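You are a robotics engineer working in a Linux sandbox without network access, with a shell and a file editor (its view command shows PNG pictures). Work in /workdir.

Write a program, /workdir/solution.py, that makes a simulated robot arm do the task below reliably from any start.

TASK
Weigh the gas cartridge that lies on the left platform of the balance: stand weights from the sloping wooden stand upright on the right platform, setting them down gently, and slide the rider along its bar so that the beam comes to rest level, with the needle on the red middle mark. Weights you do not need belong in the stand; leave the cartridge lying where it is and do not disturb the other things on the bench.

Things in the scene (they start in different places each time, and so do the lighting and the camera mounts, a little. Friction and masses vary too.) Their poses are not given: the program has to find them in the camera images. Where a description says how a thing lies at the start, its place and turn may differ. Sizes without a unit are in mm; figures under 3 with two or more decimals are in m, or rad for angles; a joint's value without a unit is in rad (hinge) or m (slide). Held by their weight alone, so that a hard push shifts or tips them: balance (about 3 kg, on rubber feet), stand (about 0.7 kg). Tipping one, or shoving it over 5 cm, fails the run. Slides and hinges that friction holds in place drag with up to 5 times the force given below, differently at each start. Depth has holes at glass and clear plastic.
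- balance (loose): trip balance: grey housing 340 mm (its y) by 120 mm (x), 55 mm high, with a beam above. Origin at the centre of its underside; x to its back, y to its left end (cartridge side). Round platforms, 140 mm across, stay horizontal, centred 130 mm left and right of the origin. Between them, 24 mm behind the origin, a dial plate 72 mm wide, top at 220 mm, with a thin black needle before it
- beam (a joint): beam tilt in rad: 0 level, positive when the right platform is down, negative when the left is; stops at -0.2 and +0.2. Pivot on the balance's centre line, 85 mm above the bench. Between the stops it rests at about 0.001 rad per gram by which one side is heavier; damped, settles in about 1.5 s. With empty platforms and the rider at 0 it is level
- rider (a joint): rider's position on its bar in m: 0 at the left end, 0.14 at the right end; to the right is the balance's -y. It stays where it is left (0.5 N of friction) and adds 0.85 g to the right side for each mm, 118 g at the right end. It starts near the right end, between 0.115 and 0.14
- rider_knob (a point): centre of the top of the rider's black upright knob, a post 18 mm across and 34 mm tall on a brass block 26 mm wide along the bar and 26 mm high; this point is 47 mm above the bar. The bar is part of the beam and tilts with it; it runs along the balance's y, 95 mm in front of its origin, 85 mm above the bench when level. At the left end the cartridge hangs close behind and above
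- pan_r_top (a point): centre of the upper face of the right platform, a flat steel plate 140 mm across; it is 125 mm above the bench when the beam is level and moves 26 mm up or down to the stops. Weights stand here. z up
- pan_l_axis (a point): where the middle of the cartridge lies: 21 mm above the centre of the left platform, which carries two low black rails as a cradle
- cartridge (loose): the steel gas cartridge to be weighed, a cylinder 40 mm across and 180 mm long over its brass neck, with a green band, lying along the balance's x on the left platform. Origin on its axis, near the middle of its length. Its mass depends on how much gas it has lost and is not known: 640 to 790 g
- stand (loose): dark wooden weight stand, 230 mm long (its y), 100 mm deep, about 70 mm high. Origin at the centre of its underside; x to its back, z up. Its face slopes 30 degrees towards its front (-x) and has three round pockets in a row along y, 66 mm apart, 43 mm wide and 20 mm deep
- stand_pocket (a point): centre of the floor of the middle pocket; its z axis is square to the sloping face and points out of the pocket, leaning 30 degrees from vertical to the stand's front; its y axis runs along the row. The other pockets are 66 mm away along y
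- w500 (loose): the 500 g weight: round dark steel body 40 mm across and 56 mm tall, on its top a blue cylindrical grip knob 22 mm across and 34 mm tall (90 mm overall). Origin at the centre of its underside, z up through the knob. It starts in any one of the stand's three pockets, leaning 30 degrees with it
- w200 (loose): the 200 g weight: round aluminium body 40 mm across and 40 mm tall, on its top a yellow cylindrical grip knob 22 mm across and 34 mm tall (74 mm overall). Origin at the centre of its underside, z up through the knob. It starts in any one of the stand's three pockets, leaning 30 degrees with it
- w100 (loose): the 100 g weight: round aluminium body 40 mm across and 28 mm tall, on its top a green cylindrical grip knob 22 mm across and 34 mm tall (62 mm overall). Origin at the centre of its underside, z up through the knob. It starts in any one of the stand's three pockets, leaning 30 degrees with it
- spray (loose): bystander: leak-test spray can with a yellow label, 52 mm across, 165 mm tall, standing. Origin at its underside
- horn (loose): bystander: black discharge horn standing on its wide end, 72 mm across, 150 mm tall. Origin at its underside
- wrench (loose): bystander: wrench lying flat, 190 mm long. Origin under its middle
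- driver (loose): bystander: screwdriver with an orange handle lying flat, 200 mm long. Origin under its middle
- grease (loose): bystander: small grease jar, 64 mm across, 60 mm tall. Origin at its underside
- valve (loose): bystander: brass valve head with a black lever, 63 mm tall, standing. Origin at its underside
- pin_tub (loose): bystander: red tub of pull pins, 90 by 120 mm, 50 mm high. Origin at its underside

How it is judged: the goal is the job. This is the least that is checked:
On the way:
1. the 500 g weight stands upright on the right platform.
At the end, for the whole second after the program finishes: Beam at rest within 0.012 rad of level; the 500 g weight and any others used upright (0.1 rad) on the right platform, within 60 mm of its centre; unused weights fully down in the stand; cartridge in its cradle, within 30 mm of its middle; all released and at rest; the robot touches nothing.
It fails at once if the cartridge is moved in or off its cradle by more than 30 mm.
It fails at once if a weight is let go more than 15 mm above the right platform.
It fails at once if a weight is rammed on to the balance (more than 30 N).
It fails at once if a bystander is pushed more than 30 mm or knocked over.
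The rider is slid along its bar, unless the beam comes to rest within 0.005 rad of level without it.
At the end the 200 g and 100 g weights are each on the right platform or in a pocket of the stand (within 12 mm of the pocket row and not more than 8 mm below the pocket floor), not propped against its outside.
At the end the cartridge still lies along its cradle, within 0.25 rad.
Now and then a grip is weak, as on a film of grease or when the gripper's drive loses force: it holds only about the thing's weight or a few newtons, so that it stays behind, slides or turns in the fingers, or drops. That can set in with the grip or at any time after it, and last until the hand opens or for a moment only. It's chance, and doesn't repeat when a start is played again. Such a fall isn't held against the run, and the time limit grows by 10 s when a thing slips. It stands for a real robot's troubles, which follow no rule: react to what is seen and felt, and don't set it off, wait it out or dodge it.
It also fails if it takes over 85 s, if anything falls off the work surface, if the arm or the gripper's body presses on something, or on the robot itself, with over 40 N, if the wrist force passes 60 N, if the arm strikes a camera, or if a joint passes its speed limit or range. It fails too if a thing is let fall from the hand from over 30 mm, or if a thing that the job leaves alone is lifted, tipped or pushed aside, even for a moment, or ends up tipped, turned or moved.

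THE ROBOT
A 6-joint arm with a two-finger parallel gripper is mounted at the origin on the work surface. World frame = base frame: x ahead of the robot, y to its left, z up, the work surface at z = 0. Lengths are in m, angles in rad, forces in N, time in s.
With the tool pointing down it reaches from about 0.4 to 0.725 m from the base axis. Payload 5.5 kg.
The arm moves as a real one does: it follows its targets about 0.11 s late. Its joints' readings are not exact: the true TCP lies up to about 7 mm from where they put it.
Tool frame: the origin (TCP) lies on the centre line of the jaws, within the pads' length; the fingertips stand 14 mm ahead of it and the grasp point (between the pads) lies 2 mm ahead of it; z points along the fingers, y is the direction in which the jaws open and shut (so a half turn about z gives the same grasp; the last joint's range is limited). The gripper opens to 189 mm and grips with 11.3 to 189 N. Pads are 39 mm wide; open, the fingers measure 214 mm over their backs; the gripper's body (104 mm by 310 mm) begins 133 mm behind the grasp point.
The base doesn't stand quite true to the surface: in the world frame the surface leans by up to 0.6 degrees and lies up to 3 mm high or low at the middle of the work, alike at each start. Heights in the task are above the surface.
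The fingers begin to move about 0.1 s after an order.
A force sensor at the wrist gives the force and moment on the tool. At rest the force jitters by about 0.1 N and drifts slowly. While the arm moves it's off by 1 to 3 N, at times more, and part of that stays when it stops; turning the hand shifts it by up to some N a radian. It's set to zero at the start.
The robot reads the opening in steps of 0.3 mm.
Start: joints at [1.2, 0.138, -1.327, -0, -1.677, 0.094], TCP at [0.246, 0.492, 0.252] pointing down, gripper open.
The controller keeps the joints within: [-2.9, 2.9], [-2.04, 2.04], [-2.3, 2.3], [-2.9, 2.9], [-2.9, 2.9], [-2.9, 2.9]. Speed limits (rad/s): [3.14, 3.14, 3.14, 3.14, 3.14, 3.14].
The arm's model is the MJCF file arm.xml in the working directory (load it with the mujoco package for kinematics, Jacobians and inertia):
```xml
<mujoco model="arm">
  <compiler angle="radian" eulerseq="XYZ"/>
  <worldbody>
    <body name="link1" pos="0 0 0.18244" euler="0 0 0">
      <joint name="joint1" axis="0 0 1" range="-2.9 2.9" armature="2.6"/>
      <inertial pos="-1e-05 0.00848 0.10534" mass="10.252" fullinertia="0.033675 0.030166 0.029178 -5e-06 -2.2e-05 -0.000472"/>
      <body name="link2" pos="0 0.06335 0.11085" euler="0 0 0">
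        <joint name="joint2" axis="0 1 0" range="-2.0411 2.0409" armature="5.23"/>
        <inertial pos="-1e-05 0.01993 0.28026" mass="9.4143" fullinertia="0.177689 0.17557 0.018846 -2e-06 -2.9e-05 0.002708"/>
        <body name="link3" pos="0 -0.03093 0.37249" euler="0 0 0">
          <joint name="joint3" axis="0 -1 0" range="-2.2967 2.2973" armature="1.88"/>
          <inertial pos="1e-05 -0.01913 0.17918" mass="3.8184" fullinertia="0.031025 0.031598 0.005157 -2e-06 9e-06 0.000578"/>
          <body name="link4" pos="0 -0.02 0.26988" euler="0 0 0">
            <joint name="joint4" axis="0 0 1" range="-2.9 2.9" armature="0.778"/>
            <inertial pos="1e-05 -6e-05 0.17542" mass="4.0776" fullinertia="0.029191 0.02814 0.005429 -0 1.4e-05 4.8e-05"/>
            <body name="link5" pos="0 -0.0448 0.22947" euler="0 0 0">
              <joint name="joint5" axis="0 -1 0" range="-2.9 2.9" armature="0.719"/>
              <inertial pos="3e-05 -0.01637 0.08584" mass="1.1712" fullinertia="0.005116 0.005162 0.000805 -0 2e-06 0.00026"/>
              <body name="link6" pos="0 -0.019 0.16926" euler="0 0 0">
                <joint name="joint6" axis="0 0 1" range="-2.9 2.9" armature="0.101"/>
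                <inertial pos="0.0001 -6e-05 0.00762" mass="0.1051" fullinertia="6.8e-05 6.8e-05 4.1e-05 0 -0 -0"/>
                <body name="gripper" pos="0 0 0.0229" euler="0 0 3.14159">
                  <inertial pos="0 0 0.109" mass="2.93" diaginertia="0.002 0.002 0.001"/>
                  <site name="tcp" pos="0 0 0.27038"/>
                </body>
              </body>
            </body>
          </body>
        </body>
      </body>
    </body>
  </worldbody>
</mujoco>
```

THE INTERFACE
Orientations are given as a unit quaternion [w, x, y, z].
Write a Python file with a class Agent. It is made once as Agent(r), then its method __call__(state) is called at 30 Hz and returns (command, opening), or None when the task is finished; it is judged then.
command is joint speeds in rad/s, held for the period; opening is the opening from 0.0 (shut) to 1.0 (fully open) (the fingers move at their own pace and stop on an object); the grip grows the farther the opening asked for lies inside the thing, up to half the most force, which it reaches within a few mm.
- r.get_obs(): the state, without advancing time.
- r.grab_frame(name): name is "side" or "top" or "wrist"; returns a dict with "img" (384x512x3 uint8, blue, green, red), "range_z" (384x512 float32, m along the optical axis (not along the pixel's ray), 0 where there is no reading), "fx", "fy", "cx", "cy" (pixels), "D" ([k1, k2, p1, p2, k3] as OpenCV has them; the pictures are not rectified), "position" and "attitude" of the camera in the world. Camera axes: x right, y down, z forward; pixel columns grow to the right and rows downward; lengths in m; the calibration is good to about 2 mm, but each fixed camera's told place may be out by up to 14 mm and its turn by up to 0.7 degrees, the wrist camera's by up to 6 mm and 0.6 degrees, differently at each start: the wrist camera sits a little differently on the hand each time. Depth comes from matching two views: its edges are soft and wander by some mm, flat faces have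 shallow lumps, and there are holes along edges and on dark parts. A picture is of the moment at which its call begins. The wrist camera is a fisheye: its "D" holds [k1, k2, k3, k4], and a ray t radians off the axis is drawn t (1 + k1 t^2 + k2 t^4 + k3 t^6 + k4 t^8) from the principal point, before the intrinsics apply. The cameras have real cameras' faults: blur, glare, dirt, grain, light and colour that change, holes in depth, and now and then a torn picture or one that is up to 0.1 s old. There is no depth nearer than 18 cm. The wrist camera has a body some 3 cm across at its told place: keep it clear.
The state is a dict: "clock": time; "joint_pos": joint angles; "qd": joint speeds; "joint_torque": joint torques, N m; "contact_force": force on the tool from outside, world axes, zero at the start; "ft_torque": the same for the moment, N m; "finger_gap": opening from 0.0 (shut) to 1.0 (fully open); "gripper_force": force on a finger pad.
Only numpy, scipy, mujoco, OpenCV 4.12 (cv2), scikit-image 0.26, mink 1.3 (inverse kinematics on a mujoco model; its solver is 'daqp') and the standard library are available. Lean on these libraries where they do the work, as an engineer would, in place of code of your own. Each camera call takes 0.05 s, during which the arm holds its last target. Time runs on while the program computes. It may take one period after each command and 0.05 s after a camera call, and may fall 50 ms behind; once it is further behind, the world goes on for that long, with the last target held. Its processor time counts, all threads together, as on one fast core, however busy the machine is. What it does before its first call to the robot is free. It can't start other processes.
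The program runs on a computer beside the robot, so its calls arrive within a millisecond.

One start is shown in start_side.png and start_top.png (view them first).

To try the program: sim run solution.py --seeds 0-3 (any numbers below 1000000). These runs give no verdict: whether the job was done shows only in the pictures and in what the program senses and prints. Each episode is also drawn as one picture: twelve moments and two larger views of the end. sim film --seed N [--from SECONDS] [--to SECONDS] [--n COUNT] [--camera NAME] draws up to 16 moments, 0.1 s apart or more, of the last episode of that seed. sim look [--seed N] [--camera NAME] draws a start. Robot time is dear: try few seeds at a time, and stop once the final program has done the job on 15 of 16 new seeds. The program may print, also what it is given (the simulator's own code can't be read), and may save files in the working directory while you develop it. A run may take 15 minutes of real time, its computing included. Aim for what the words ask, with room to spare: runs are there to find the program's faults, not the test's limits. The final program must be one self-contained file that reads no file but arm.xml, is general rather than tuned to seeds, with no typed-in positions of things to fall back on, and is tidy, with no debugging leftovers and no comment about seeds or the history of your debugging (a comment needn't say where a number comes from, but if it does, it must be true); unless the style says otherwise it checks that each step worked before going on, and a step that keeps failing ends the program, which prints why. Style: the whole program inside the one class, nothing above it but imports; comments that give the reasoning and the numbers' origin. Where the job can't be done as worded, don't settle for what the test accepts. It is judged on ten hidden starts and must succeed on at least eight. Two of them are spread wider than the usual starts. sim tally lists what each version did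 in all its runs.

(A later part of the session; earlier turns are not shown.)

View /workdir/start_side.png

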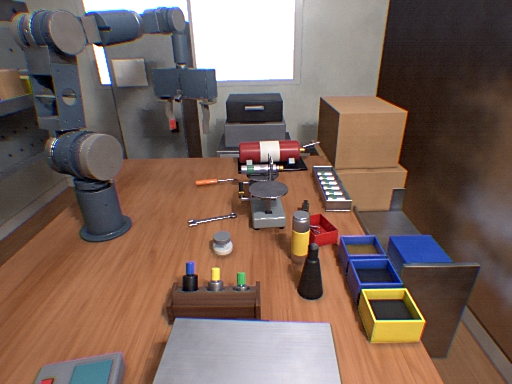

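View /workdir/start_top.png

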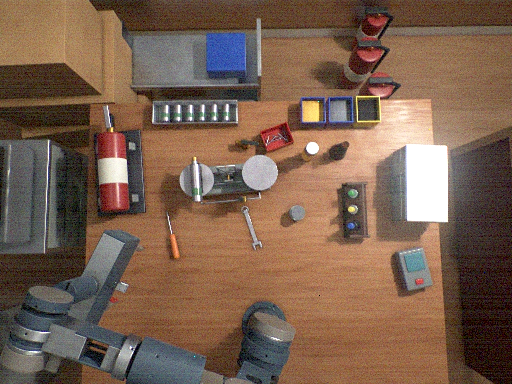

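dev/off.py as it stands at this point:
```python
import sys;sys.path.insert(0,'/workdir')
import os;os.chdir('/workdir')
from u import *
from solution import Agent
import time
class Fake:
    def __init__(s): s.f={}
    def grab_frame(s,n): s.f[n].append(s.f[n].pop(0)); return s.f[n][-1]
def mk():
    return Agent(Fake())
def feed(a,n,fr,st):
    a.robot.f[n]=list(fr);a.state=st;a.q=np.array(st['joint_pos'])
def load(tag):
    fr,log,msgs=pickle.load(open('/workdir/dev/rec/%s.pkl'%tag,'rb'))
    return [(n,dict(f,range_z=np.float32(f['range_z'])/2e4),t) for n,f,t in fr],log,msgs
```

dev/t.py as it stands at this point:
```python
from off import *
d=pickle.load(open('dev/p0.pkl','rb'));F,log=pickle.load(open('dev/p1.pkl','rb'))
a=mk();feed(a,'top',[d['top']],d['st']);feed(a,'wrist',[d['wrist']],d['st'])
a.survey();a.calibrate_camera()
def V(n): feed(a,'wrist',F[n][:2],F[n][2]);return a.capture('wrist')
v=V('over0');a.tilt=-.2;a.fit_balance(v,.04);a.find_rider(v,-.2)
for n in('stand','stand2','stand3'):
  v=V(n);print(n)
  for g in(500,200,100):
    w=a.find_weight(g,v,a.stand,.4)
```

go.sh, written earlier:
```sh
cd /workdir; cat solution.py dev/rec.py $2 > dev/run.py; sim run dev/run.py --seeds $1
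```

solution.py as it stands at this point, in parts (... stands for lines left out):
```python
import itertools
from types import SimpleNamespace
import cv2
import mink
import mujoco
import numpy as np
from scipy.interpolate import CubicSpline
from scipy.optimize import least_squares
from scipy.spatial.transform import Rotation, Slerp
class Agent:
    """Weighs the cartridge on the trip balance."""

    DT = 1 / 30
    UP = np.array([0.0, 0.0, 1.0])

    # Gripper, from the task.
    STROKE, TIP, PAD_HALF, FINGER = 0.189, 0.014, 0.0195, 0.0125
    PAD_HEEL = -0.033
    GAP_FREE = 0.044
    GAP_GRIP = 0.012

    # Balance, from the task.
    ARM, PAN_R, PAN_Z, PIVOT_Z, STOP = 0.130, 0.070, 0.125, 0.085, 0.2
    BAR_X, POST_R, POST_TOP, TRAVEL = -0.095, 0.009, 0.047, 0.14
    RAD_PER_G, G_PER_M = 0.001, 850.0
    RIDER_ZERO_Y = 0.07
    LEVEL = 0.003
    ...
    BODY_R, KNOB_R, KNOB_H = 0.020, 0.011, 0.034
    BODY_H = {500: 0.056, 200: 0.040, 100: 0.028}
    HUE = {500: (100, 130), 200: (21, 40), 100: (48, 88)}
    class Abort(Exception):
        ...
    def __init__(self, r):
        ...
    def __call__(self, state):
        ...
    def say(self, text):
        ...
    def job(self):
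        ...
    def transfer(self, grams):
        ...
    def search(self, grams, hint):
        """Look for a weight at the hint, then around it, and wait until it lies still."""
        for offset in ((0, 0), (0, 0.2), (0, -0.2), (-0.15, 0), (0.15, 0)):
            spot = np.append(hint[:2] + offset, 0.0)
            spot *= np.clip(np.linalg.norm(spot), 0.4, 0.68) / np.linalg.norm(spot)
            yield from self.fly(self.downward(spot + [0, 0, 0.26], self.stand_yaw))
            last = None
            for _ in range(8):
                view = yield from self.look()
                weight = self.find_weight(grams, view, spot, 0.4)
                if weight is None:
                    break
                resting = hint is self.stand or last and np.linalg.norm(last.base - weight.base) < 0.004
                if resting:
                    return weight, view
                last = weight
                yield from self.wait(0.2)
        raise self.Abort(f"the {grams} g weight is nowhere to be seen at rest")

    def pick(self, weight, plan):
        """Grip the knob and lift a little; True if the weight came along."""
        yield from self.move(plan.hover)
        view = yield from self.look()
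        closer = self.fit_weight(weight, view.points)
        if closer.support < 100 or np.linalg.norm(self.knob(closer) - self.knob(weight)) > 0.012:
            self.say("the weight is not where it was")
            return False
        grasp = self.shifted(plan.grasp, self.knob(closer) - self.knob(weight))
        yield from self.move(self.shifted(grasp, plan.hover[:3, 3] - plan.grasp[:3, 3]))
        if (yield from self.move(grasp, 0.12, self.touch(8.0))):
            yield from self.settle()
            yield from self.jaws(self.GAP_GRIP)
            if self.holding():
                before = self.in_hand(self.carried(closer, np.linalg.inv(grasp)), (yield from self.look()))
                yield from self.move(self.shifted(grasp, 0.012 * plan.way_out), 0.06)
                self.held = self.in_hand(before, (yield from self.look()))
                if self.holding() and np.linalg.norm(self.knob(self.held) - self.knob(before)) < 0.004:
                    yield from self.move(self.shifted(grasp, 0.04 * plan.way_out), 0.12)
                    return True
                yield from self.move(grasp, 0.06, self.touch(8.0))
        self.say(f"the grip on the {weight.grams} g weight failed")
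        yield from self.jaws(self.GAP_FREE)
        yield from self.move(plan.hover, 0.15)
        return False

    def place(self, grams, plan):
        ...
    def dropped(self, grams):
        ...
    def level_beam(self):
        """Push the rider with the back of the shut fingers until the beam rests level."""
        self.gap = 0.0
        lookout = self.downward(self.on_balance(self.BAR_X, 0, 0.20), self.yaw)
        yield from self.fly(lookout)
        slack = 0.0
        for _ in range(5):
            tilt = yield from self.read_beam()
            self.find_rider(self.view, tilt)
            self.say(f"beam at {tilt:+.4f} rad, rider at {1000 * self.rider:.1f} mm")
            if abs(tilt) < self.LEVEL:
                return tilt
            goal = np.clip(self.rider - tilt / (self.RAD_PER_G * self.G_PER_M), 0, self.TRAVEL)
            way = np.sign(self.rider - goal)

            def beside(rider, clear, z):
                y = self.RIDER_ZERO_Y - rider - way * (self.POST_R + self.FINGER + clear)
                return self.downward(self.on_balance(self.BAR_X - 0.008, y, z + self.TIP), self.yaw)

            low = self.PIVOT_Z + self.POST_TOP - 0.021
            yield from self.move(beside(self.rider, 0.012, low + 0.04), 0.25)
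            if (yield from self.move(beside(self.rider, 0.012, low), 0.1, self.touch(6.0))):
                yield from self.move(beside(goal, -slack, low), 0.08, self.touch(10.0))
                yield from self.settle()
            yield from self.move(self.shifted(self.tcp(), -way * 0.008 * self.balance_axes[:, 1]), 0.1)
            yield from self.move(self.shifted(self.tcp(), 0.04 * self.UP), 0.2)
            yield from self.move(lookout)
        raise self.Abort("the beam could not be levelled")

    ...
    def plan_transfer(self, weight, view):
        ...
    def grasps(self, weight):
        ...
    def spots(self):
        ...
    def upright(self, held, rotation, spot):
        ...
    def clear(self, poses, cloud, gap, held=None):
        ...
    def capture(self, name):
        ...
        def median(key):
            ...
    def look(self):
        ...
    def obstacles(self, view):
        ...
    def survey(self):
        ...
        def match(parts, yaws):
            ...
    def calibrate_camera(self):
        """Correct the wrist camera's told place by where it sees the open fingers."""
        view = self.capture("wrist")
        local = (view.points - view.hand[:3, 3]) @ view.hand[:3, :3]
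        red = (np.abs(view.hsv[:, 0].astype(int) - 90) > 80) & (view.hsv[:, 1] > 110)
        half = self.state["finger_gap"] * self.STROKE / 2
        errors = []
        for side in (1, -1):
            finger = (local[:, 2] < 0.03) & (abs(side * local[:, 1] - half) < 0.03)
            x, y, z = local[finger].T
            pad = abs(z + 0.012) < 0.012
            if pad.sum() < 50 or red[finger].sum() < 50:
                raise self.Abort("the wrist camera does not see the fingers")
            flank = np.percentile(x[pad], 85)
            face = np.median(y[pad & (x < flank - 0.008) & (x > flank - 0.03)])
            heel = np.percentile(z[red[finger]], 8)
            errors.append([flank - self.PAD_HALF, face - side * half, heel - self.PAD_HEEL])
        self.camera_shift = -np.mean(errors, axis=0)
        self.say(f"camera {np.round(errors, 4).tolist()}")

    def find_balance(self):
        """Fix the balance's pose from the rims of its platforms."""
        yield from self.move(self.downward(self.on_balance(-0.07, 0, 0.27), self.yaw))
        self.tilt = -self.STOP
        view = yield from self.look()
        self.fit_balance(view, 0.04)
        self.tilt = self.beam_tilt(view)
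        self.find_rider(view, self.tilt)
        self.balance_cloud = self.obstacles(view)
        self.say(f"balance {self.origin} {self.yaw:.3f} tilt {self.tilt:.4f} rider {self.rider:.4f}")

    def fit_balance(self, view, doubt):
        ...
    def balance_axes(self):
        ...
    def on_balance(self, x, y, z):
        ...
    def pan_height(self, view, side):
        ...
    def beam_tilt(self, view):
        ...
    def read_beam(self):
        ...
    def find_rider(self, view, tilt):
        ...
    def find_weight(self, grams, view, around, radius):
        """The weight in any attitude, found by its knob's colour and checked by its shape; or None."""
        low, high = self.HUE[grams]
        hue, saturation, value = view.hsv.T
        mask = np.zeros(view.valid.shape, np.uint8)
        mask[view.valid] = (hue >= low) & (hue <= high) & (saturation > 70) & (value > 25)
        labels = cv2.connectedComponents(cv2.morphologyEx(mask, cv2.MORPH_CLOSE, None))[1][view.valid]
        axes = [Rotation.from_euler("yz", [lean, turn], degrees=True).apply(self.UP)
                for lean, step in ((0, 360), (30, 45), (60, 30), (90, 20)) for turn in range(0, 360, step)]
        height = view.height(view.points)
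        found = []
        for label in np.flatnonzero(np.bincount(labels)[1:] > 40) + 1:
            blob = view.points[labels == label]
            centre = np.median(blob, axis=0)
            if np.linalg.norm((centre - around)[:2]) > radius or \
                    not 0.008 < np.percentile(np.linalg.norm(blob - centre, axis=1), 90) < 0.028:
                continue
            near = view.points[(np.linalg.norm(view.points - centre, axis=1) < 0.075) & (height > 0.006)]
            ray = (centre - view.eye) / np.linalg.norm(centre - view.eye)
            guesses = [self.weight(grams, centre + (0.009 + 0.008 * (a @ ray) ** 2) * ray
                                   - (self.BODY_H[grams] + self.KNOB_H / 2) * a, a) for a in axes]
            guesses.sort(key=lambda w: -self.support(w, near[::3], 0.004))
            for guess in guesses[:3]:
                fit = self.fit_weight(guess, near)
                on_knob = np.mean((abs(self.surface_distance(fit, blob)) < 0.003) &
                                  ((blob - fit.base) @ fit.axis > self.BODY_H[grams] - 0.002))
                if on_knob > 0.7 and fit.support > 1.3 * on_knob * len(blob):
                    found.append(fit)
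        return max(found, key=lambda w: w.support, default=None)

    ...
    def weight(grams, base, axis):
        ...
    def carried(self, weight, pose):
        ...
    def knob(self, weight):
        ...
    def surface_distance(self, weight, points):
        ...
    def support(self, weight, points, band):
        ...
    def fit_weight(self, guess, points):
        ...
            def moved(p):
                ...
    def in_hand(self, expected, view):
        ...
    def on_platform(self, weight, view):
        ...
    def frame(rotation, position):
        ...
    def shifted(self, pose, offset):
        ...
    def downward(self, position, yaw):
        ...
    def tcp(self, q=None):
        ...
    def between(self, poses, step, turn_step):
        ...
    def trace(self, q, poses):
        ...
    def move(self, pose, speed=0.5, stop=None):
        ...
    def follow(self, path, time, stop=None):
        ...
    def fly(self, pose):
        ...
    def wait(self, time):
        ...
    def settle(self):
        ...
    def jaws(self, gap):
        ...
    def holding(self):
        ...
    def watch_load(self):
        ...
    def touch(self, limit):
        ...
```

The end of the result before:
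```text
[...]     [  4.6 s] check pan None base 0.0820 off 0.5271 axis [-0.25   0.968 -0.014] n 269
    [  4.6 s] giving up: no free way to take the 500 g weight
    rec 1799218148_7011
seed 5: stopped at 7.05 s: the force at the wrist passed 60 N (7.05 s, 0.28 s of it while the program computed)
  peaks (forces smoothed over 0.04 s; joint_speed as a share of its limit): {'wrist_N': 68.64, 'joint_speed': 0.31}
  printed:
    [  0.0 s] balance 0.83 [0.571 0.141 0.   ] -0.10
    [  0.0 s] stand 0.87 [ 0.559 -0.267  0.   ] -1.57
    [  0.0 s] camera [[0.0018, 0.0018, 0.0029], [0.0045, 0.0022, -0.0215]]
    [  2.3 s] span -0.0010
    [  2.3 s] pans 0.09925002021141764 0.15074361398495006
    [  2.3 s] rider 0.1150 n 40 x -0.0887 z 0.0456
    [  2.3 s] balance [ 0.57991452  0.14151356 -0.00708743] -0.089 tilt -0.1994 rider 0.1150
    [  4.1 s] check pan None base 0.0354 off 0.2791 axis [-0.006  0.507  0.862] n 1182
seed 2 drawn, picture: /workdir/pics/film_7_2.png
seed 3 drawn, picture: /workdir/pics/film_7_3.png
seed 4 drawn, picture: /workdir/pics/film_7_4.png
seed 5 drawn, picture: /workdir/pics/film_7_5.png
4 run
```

```bash
cd /workdir/dev; cat > t.py <<'E'
from off import *
A=load('1799218141_7014');B=load('1799218148_7011');C=load('1799218224_7008')
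I=[A[0][1],A[0][2],B[0][1],B[0][3],C[0][4],C[0][5]]
cv2.imwrite('m.png',np.vstack([np.hstack([x[1]['img'] for x in I[:3]]),np.hstack([hz(cloud(x[1])) for x in I[:3]]),np.hstack([x[1]['img'] for x in I[3:]]),np.hstack([hz(cloud(x[1])) for x in I[3:]])]))
d=pickle.load(open('dev/p0.pkl','rb'))
im=np.full((1000,1600,3),255,np.uint8)
for j,(f,st) in enumerate([(d['wrist'],d['st'])]+[X[0][1][1:] for X in(A,C,B)]):
    p,R=fk(st['joint_pos']);P=(cloud(f)-p)@R;k=P[...,2]<.03;print(R.T@(f['position']-p))
    for x,col in zip(P[k],f['img'][k]):
        s=np.sign(x[1]);u=200+400*j+s*60+(x[1]-s*.0945)*5000
        cv2.circle(im,(int(u),int(400+x[2]*5000)) ,1,col.tolist(),-1)
        cv2.circle(im,(int(200+400*j+s*100+x[0]*4000),int(880+x[2]*5000)) ,1,col.tolist(),-1)
for y in(400-165,470,880-165,950):cv2.line(im,(0,y),(1600,y),(255,0,0))
cv2.imwrite('m2.png',im)
E
python t.py
```

View /workdir/m.png

View /workdir/m2.png

```text
[ 0.0924 -0.0208 -0.2297]
[ 0.0924 -0.0208 -0.2297]
[ 0.0924 -0.0208 -0.2297]
[ 0.0924 -0.0208 -0.2297]
```

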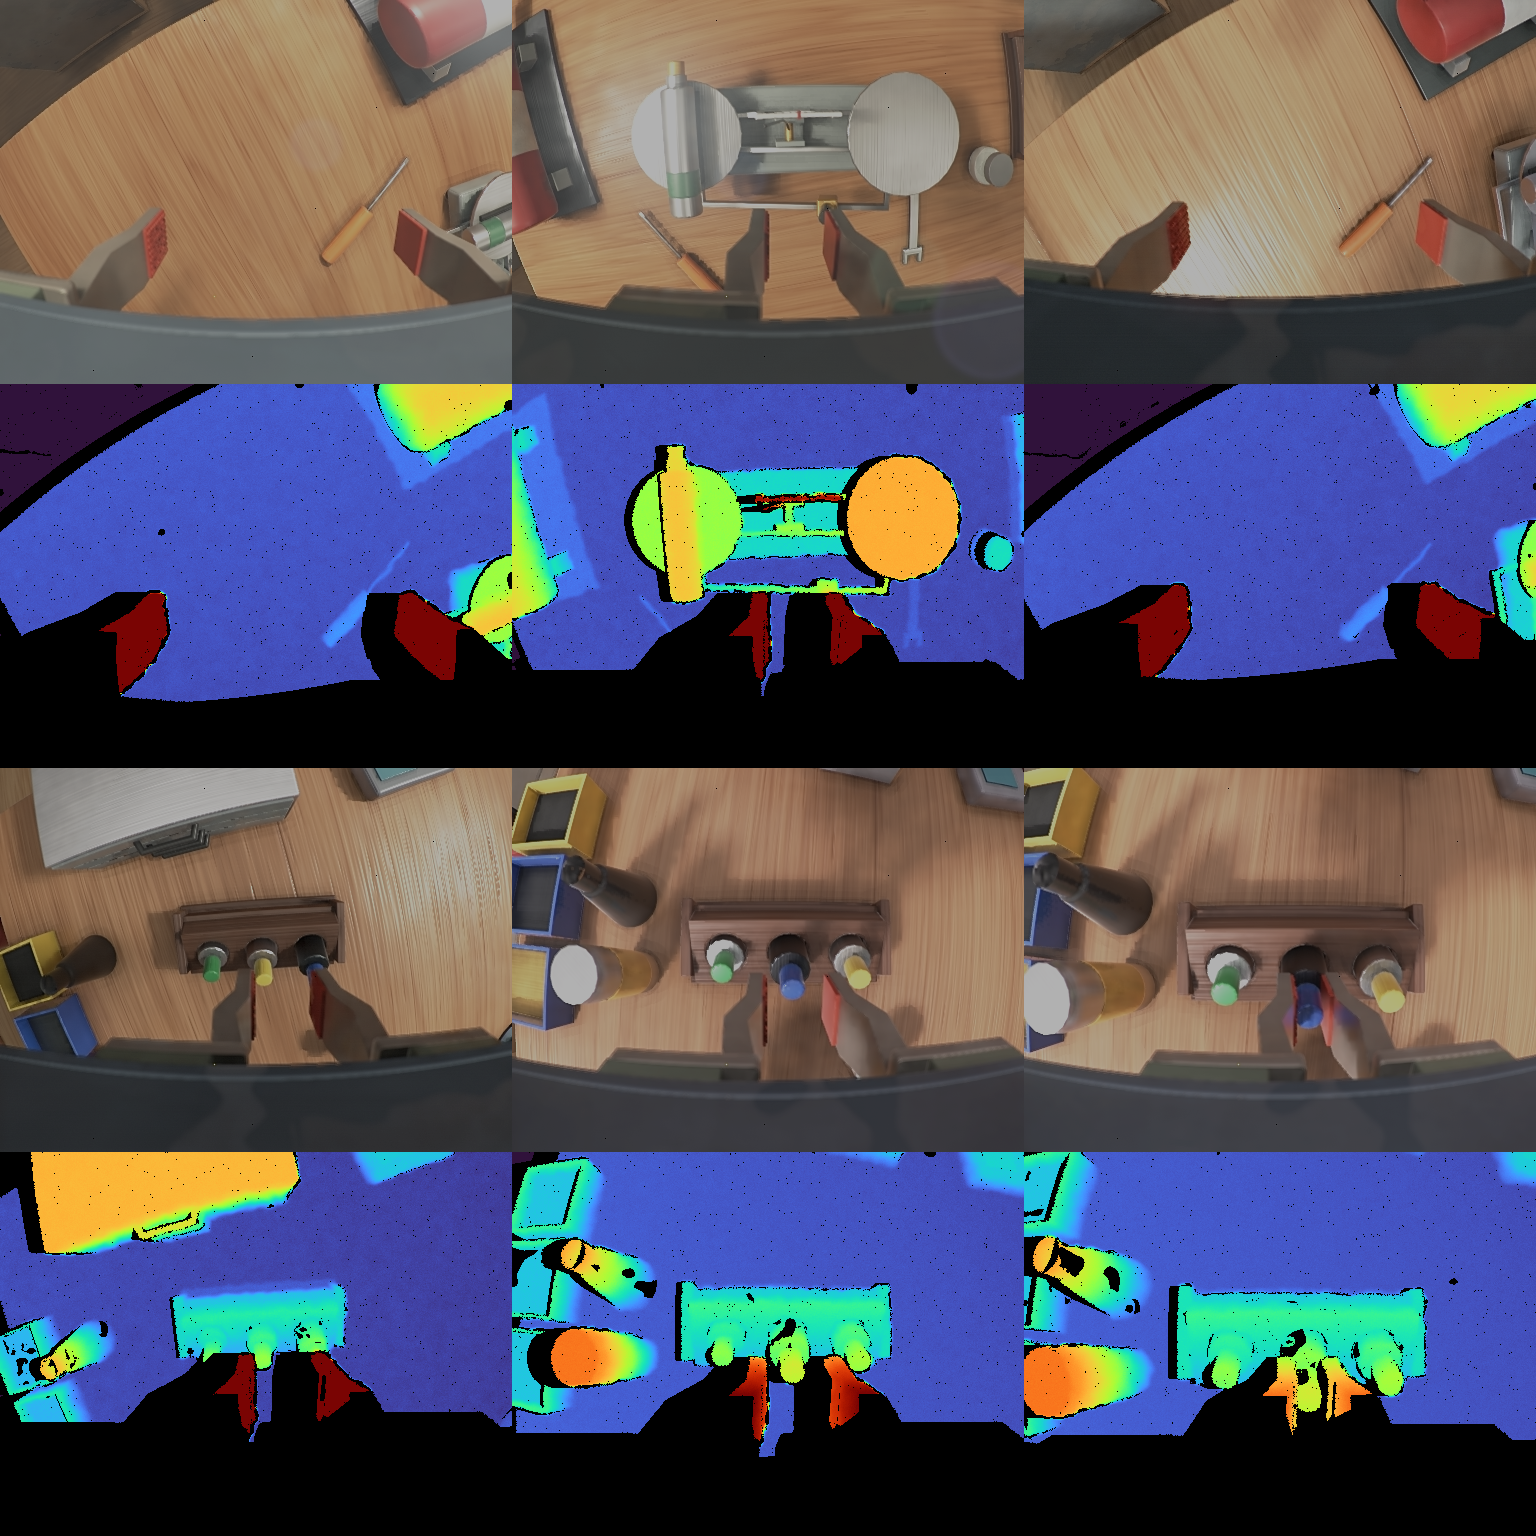

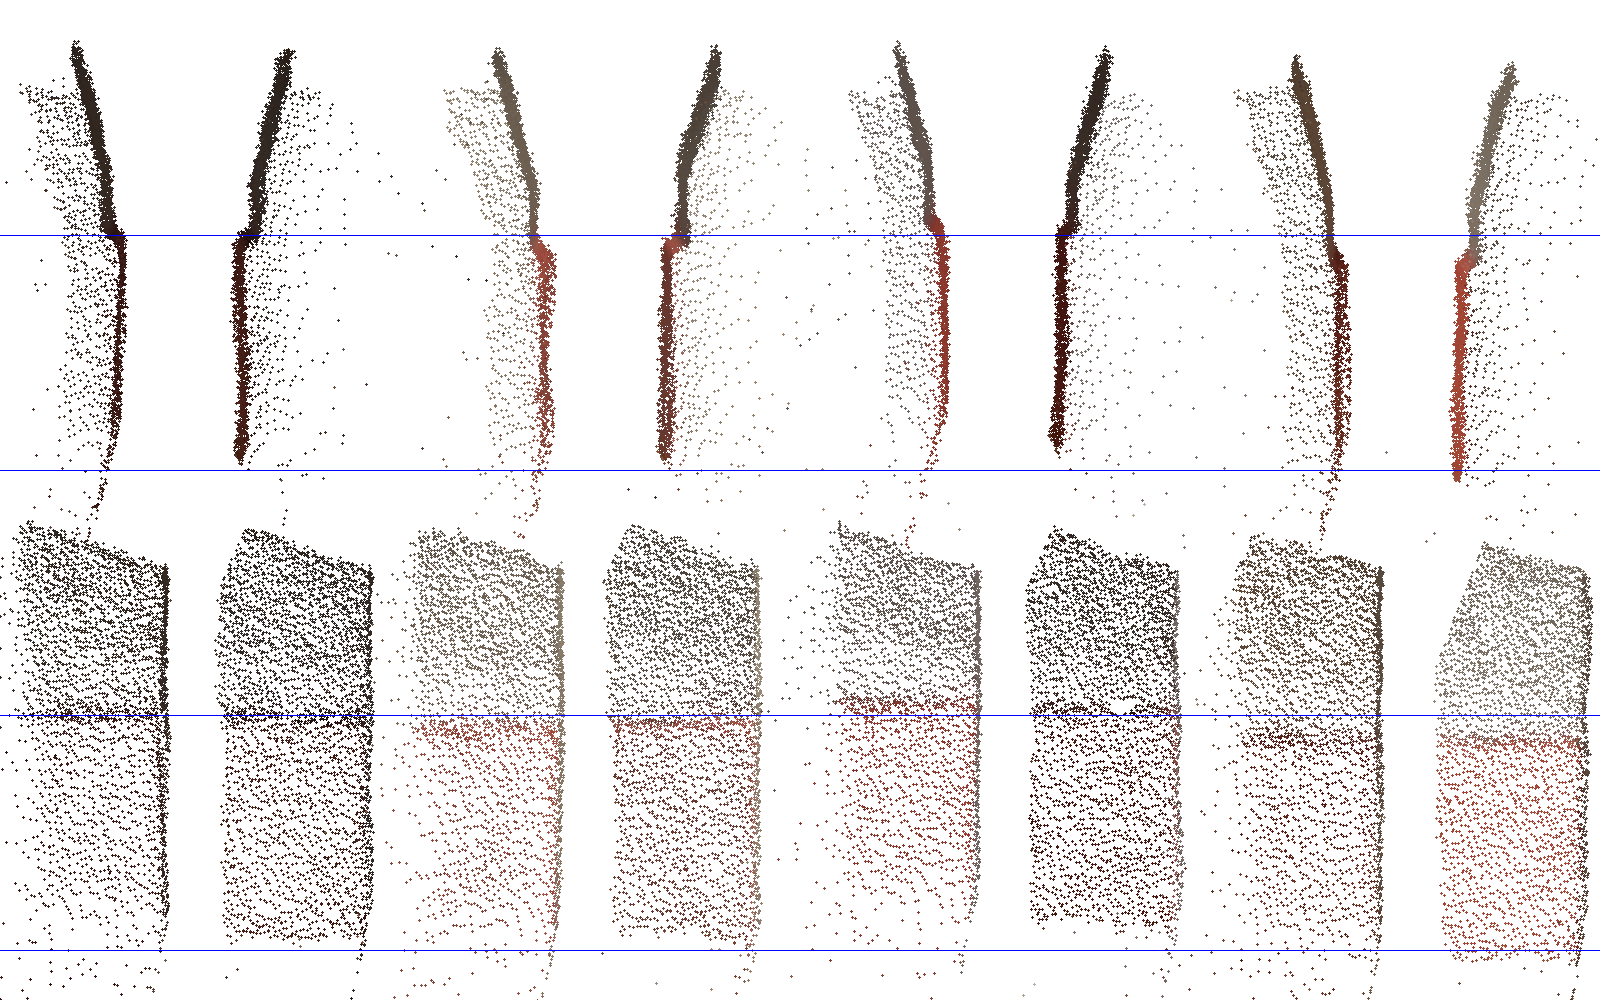

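```bash
cd /workdir; python - <<'E'
s=open('solution.py').read()
def rep(a,b):
    global s
    assert s.count(a)==1,(a,s.count(a)); s=s.replace(a,b)
i=s.index("        red = (np.abs(");j=s.index("    def find_balance")
s=s[:i]+'''        half = self.state["finger_gap"] * self.STROKE / 2
        errors = []
        for side in (-1, 1):
            x, y, z = local[(abs(local[:, 2]) < 0.03) & (abs(side * local[:, 1] - half) < 0.03)].T
            pad = abs(z + 0.012) < 0.012
            if pad.sum() < 200:
                raise self.Abort("the wrist camera does not see the fingers")
            flank = np.percentile(x[pad], 85)
            inner = abs(x - flank + self.PAD_HALF) < 0.012
            face = np.median(y[pad & inner])
            errors.append([flank - self.PAD_HALF, face - side * half])
        tip = np.percentile(z[inner & (abs(y - face) < 0.003)], 97)
        self.camera_shift = -np.append(np.mean(errors, axis=0), tip - self.TIP_SEEN)
        self.say(f"camera {np.round(errors, 4).tolist()} {tip:.4f}")
        if abs(self.camera_shift).max() > 0.012:
            raise self.Abort("the wrist camera is too far from its told place")

'''+s[j:]
rep("PAD_HEEL = -0.033","TIP_SEEN = 0.011")
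rep("self.on_balance(-0.07, 0, 0.27)","self.on_balance(-0.11, 0, 0.28)")
rep("self.on_balance(self.BAR_X, 0, 0.20)","self.on_balance(self.BAR_X - 0.028, 0, 0.21)")
rep("yield from self.fly(self.downward(spot + [0, 0, 0.26], self.stand_yaw))","back = 0.05 * np.array([np.cos(self.stand_yaw), np.sin(self.stand_yaw), 0])\n            yield from self.fly(self.downward(spot - back + 0.26 * self.UP, self.stand_yaw))")
rep("fit.support > 1.3 *","fit.support > 1.5 *")
rep("""        yield from self.move(self.shifted(grasp, plan.hover[:3, 3] - plan.grasp[:3, 3]))
        if (yield from self.move(grasp, 0.12, self.touch(8.0))):""","""        if (yield from self.move(self.shifted(grasp, -0.035 * grasp[:3, 2]), 0.12)) and \\
                (yield from self.move(grasp, 0.045, self.touch(6.0))):""")
open('solution.py','w').write(s)
E
cat > dev/cal.py <<'E'

_B2=Agent
class Agent(_B2):
    def job(s):
        yield from super().job()
        def beside(y,z): return s.downward(s.on_balance(s.BAR_X-.008,y,z+s.TIP),s.yaw)
        y=s.RIDER_ZERO_Y-s.rider+.035
        yield from s.move(beside(y,.16)); yield from s.move(beside(y,.111),.1)
        yield from s.move(beside(-.058,.111),.04,s.touch(6.))
        yield from s.move(s.shifted(s.tcp(),.01*s.balance_axes[:,1]),.1)
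        yield from s.move(s.shifted(s.tcp(),.1*s.UP),.2)
        yield from s.move(s.downward(s.on_balance(-.123,0,.21),s.yaw))
        t=yield from s.read_beam(); s.find_rider(s.view,t); s.say(f'END {t}')
        p=s.on_balance(-.22,.02,0)
        yield from s.move(s.downward(p+[0,0,.06],s.yaw))
        v=yield from s.look()
        yield from s.move(s.downward(p+[0,0,.025],s.yaw),.1); yield from s.settle()
        f0=s.state['contact_force'][2]
        def st():
            if s.state['contact_force'][2]-f0>2.5:
                s.say(f"TOUCH tcp height {v.height(s.tcp(s.state['joint_pos'])[:3,3])} f {s.state['contact_force'][2]-f0}");return True
        yield from s.move(s.downward(p+[0,0,.005],s.yaw),.005,st)
        yield from s.move(s.downward(p+[0,0,.06],s.yaw))
E
bash dev/go.sh 2,4,5 dev/cal.py
```

```text
seed 2: ran (43.81 s, 0.23 s of it while the program computed)
  peaks (forces smoothed over 0.04 s; joint_speed as a share of its limit): {'wrist_N': 8.32, 'joint_speed': 0.33}
  printed:
    [  0.0 s] balance 0.82 [0.529 0.171 0.   ] -0.21
    [  0.0 s] stand 0.81 [ 0.529 -0.291  0.   ] -1.70
    [  0.0 s] camera [[-0.0046, 0.0012], [-0.0063, 0.0013]] 0.0107
    [  2.1 s] span 0.0003
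    [  2.1 s] pans 0.099929362148707 0.15166303949019735
    [  2.1 s] rider 0.1171 n 166 x -0.0933 z 0.0467
    [  2.1 s] balance [0.52551611 0.1687882  0.00083713] -0.169 tilt -0.2003 rider 0.1171
    [  3.9 s] check pan None base 0.0355 off 0.3276 axis [0.023 0.488 0.873] n 1212
    [  7.6 s] in hand knob [-0.0021  0.0003  0.007 ] axis [-0.281  0.006 -0.96 ] n 2102
    [  8.5 s] in hand knob [-0.0015 -0.0008  0.0071] axis [-0.292  0.008 -0.957] n 2080
    [ 11.8 s] in hand knob [-0.0014 -0.0003  0.0078] axis [-0.295  0.008 -0.955] n 2073
    [ 16.5 s] check pan 0.1392997552895988 base 0.1392 off 0.0284 axis [-0.007  0.017  1.   ] n 1193
    [ 16.5 s] the 500 g weight stands on the platform
    [ 16.6 s] pans None 0.13929569866095184
    [ 17.0 s] pans None 0.1392328614272853
    [ 17.0 s] beam at -0.1097 rad: the 100 g weight is needed
    [ 23.5 s] check pan None base 0.0356 off 0.3288 axis [0.062 0.498 0.865] n 711
    [ 27.0 s] in hand knob [-0.0023 -0.0001  0.0066] axis [-0.244  0.006 -0.97 ] n 1336
    [ 28.3 s] in hand knob [-0.0025 -0.      0.0067] axis [-0.251  0.005 -0.968] n 1341
    [ 31.3 s] in hand knob [-0.0023 -0.0002  0.0069] axis [-0.25   0.016 -0.968] n 1327
    [ 42.4 s] giving up: the 100 g weight is nowhere to be seen at rest
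    rec 1799218415_14339
seed 4: ran (48.91 s, 0.24 s of it while the program computed)
  peaks (forces smoothed over 0.04 s; joint_speed as a share of its limit): {'wrist_N': 11.77, 'joint_speed': 0.43}
  printed:
    [  0.0 s] balance 0.82 [0.571 0.201 0.   ] -0.21
    [  0.0 s] stand 0.88 [ 0.487 -0.393  0.   ] -1.83
    [  0.0 s] camera [[0.0003, 0.0003], [0.0002, -0.0003]] 0.0148
    [  2.0 s] span -0.0001
    [  2.0 s] pans 0.09944315996290636 0.1509723768003405
    [  2.0 s] rider 0.1203 n 148 x -0.0948 z 0.0464
    [  2.0 s] balance [0.5904801  0.20474384 0.0031399 ] -0.168 tilt -0.1995 rider 0.1203
    [  4.3 s] check pan None base 0.0362 off 0.4792 axis [0.108 0.502 0.858] n 1154
    [  8.1 s] in hand knob [-0.0014  0.0008  0.0069] axis [-0.237  0.03  -0.971] n 1755
    [  9.4 s] in hand knob [-0.0015  0.0004  0.0068] axis [-0.229  0.009 -0.973] n 1789
    [ 13.3 s] in hand knob [-0.0015 -0.      0.0068] axis [-0.237  0.023 -0.971] n 1786
    [ 16.5 s] check pan 0.1372283479807485 base 0.1372 off 0.0296 axis [-0.026 -0.018  1.   ] n 1323
    [ 16.5 s] the 500 g weight stands on the platform
    [ 16.7 s] pans None 0.13733019139556862
    [ 17.0 s] pans None 0.13728243203462812
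    [ 17.0 s] beam at -0.0946 rad: the 100 g weight is needed
    [ 18.9 s] check pan None base 0.0355 off 0.4841 axis [0.105 0.49  0.865] n 783
    [ 22.4 s] in hand knob [-0.0014  0.0007  0.0068] axis [-0.252  0.006 -0.968] n 1303
    [ 23.3 s] in hand knob [-0.001   0.0001  0.0063] axis [-0.247 -0.006 -0.969] n 1311
    [ 27.2 s] in hand knob [-0.0008  0.0007  0.0068] axis [-0.248  0.004 -0.969] n 1301
    [ 30.5 s] check pan 0.12433169022900567 base 0.1241 off 0.0293 axis [-0.019 -0.018  1.   ] n 1072
    [ 30.5 s] the 100 g weight stands on the platform
    [ 32.6 s] pans 0.12621447365528188 0.12426403369533544
    [ 32.9 s] pans 0.12630535863834494 0.1243374938308137
    [ 32.9 s] rider 0.1196 n 197 x -0.0943 z 0.0464
    [ 32.9 s] beam at +0.0076 rad, rider at 119.6 mm
    [ 36.4 s] pans 0.12519863889212277 0.12538717707426722
    [ 36.8 s] pans 0.12516257016678398 0.1254172999671345
    [ 36.8 s] rider 0.1100 n 200 x -0.0941 z 0.0463
    [ 36.8 s] beam at -0.0010 rad, rider at 110.0 mm
    [ 36.8 s] beam level (-0.0010 rad): the cartridge weighs 694 g
    [ 41.6 s] pans 0.12855253714144255 0.12204622653843093
    [ 41.9 s] pans 0.1285800782560576 0.1219643564831047
    [ 41.9 s] rider 0.1402 n 204 x -0.0940 z 0.0463
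    [ 41.9 s] END 0.025447830288693296
    [ 47.2 s] TOUCH tcp height 0.014830979504474213 f 8.80995284808428
    rec 1799218415_14335
seed 5: ran (45.12 s, 0.28 s of it while the program computed)
  peaks (forces smoothed over 0.04 s; joint_speed as a share of its limit): {'wrist_N': 12.4, 'joint_speed': 0.39}
  printed:
    [  0.0 s] balance 0.83 [0.571 0.141 0.   ] -0.10
    [  0.0 s] stand 0.87 [ 0.559 -0.267  0.   ] -1.57
    [  0.0 s] camera [[0.0046, 0.0022], [0.0021, 0.001]] 0.0112
    [  2.2 s] span -0.0008
    [  2.2 s] pans 0.09924362017830622 0.1507549680453348
    [  2.2 s] rider 0.1162 n 142 x -0.0932 z 0.0462
    [  2.2 s] balance [0.57937849 0.14090129 0.00260775] -0.092 tilt -0.1994 rider 0.1162
    [  3.8 s] check pan None base 0.0355 off 0.2777 axis [-0.003  0.5    0.866] n 1189
    [  7.4 s] in hand knob [-0.0022  0.0002  0.0072] axis [-0.276  0.013 -0.961] n 1936
    [  8.2 s] in hand knob [-0.0022 -0.0007  0.0068] axis [-0.267 -0.003 -0.964] n 1871
    [ 11.3 s] in hand knob [-0.002   0.0003  0.0073] axis [-0.268  0.014 -0.963] n 1860
    [ 14.2 s] check pan 0.13518863464269454 base 0.1347 off 0.0277 axis [-0.003  0.012  1.   ] n 1356
    [ 14.2 s] the 500 g weight stands on the platform
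    [ 14.4 s] pans None 0.1352934095582003
    [ 14.8 s] pans None 0.13526424068370002
    [ 14.8 s] beam at -0.0790 rad: the 100 g weight is needed
    [ 16.1 s] check pan None base 0.0350 off 0.2786 axis [-0.024  0.487  0.873] n 774
    [ 19.5 s] in hand knob [-0.0021  0.0003  0.0072] axis [-0.273  0.028 -0.962] n 1341
    [ 20.4 s] in hand knob [-0.002  -0.0002  0.0068] axis [-0.273  0.021 -0.962] n 1338
    [ 23.3 s] in hand knob [-0.0022  0.0001  0.0074] axis [-0.278  0.03  -0.96 ] n 1329
    [ 26.1 s] check pan 0.12243551845838517 base 0.1217 off 0.0312 axis [0.001 0.014 1.   ] n 1123
    [ 26.1 s] the 100 g weight stands on the platform
    [ 28.1 s] pans 0.12769385191664895 0.12240012330427216
    [ 28.5 s] pans 0.12769602777353423 0.12236302657043258
    [ 28.5 s] rider 0.1154 n 171 x -0.0927 z 0.0463
    [ 28.5 s] beam at +0.0205 rad, rider at 115.4 mm
    [ 32.0 s] pans 0.12487806309827539 0.12513760252567366
    [ 32.4 s] pans 0.12487045452131222 0.12516328934443346
    [ 32.4 s] rider 0.0900 n 210 x -0.0934 z 0.0462
    [ 32.4 s] beam at -0.0011 rad, rider at 90.0 mm
    [ 32.4 s] beam level (-0.0011 rad): the cartridge weighs 678 g
    [ 37.8 s] pans 0.13032313222500155 0.1197268885070191
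    [ 38.2 s] pans 0.13033972423852033 0.11973317905775538
    [ 38.2 s] rider 0.1388 n 189 x -0.0938 z 0.0460
    [ 38.2 s] END 0.04080572791876124
    [ 43.4 s] TOUCH tcp height 0.016209439759115964 f 3.6415565231696942
    rec 1799218409_14337
seed 2 drawn, picture: /workdir/pics/film_10_2.png
seed 4 drawn, picture: /workdir/pics/film_10_4.png
seed 5 drawn, picture: /workdir/pics/film_10_5.png
3 run
```

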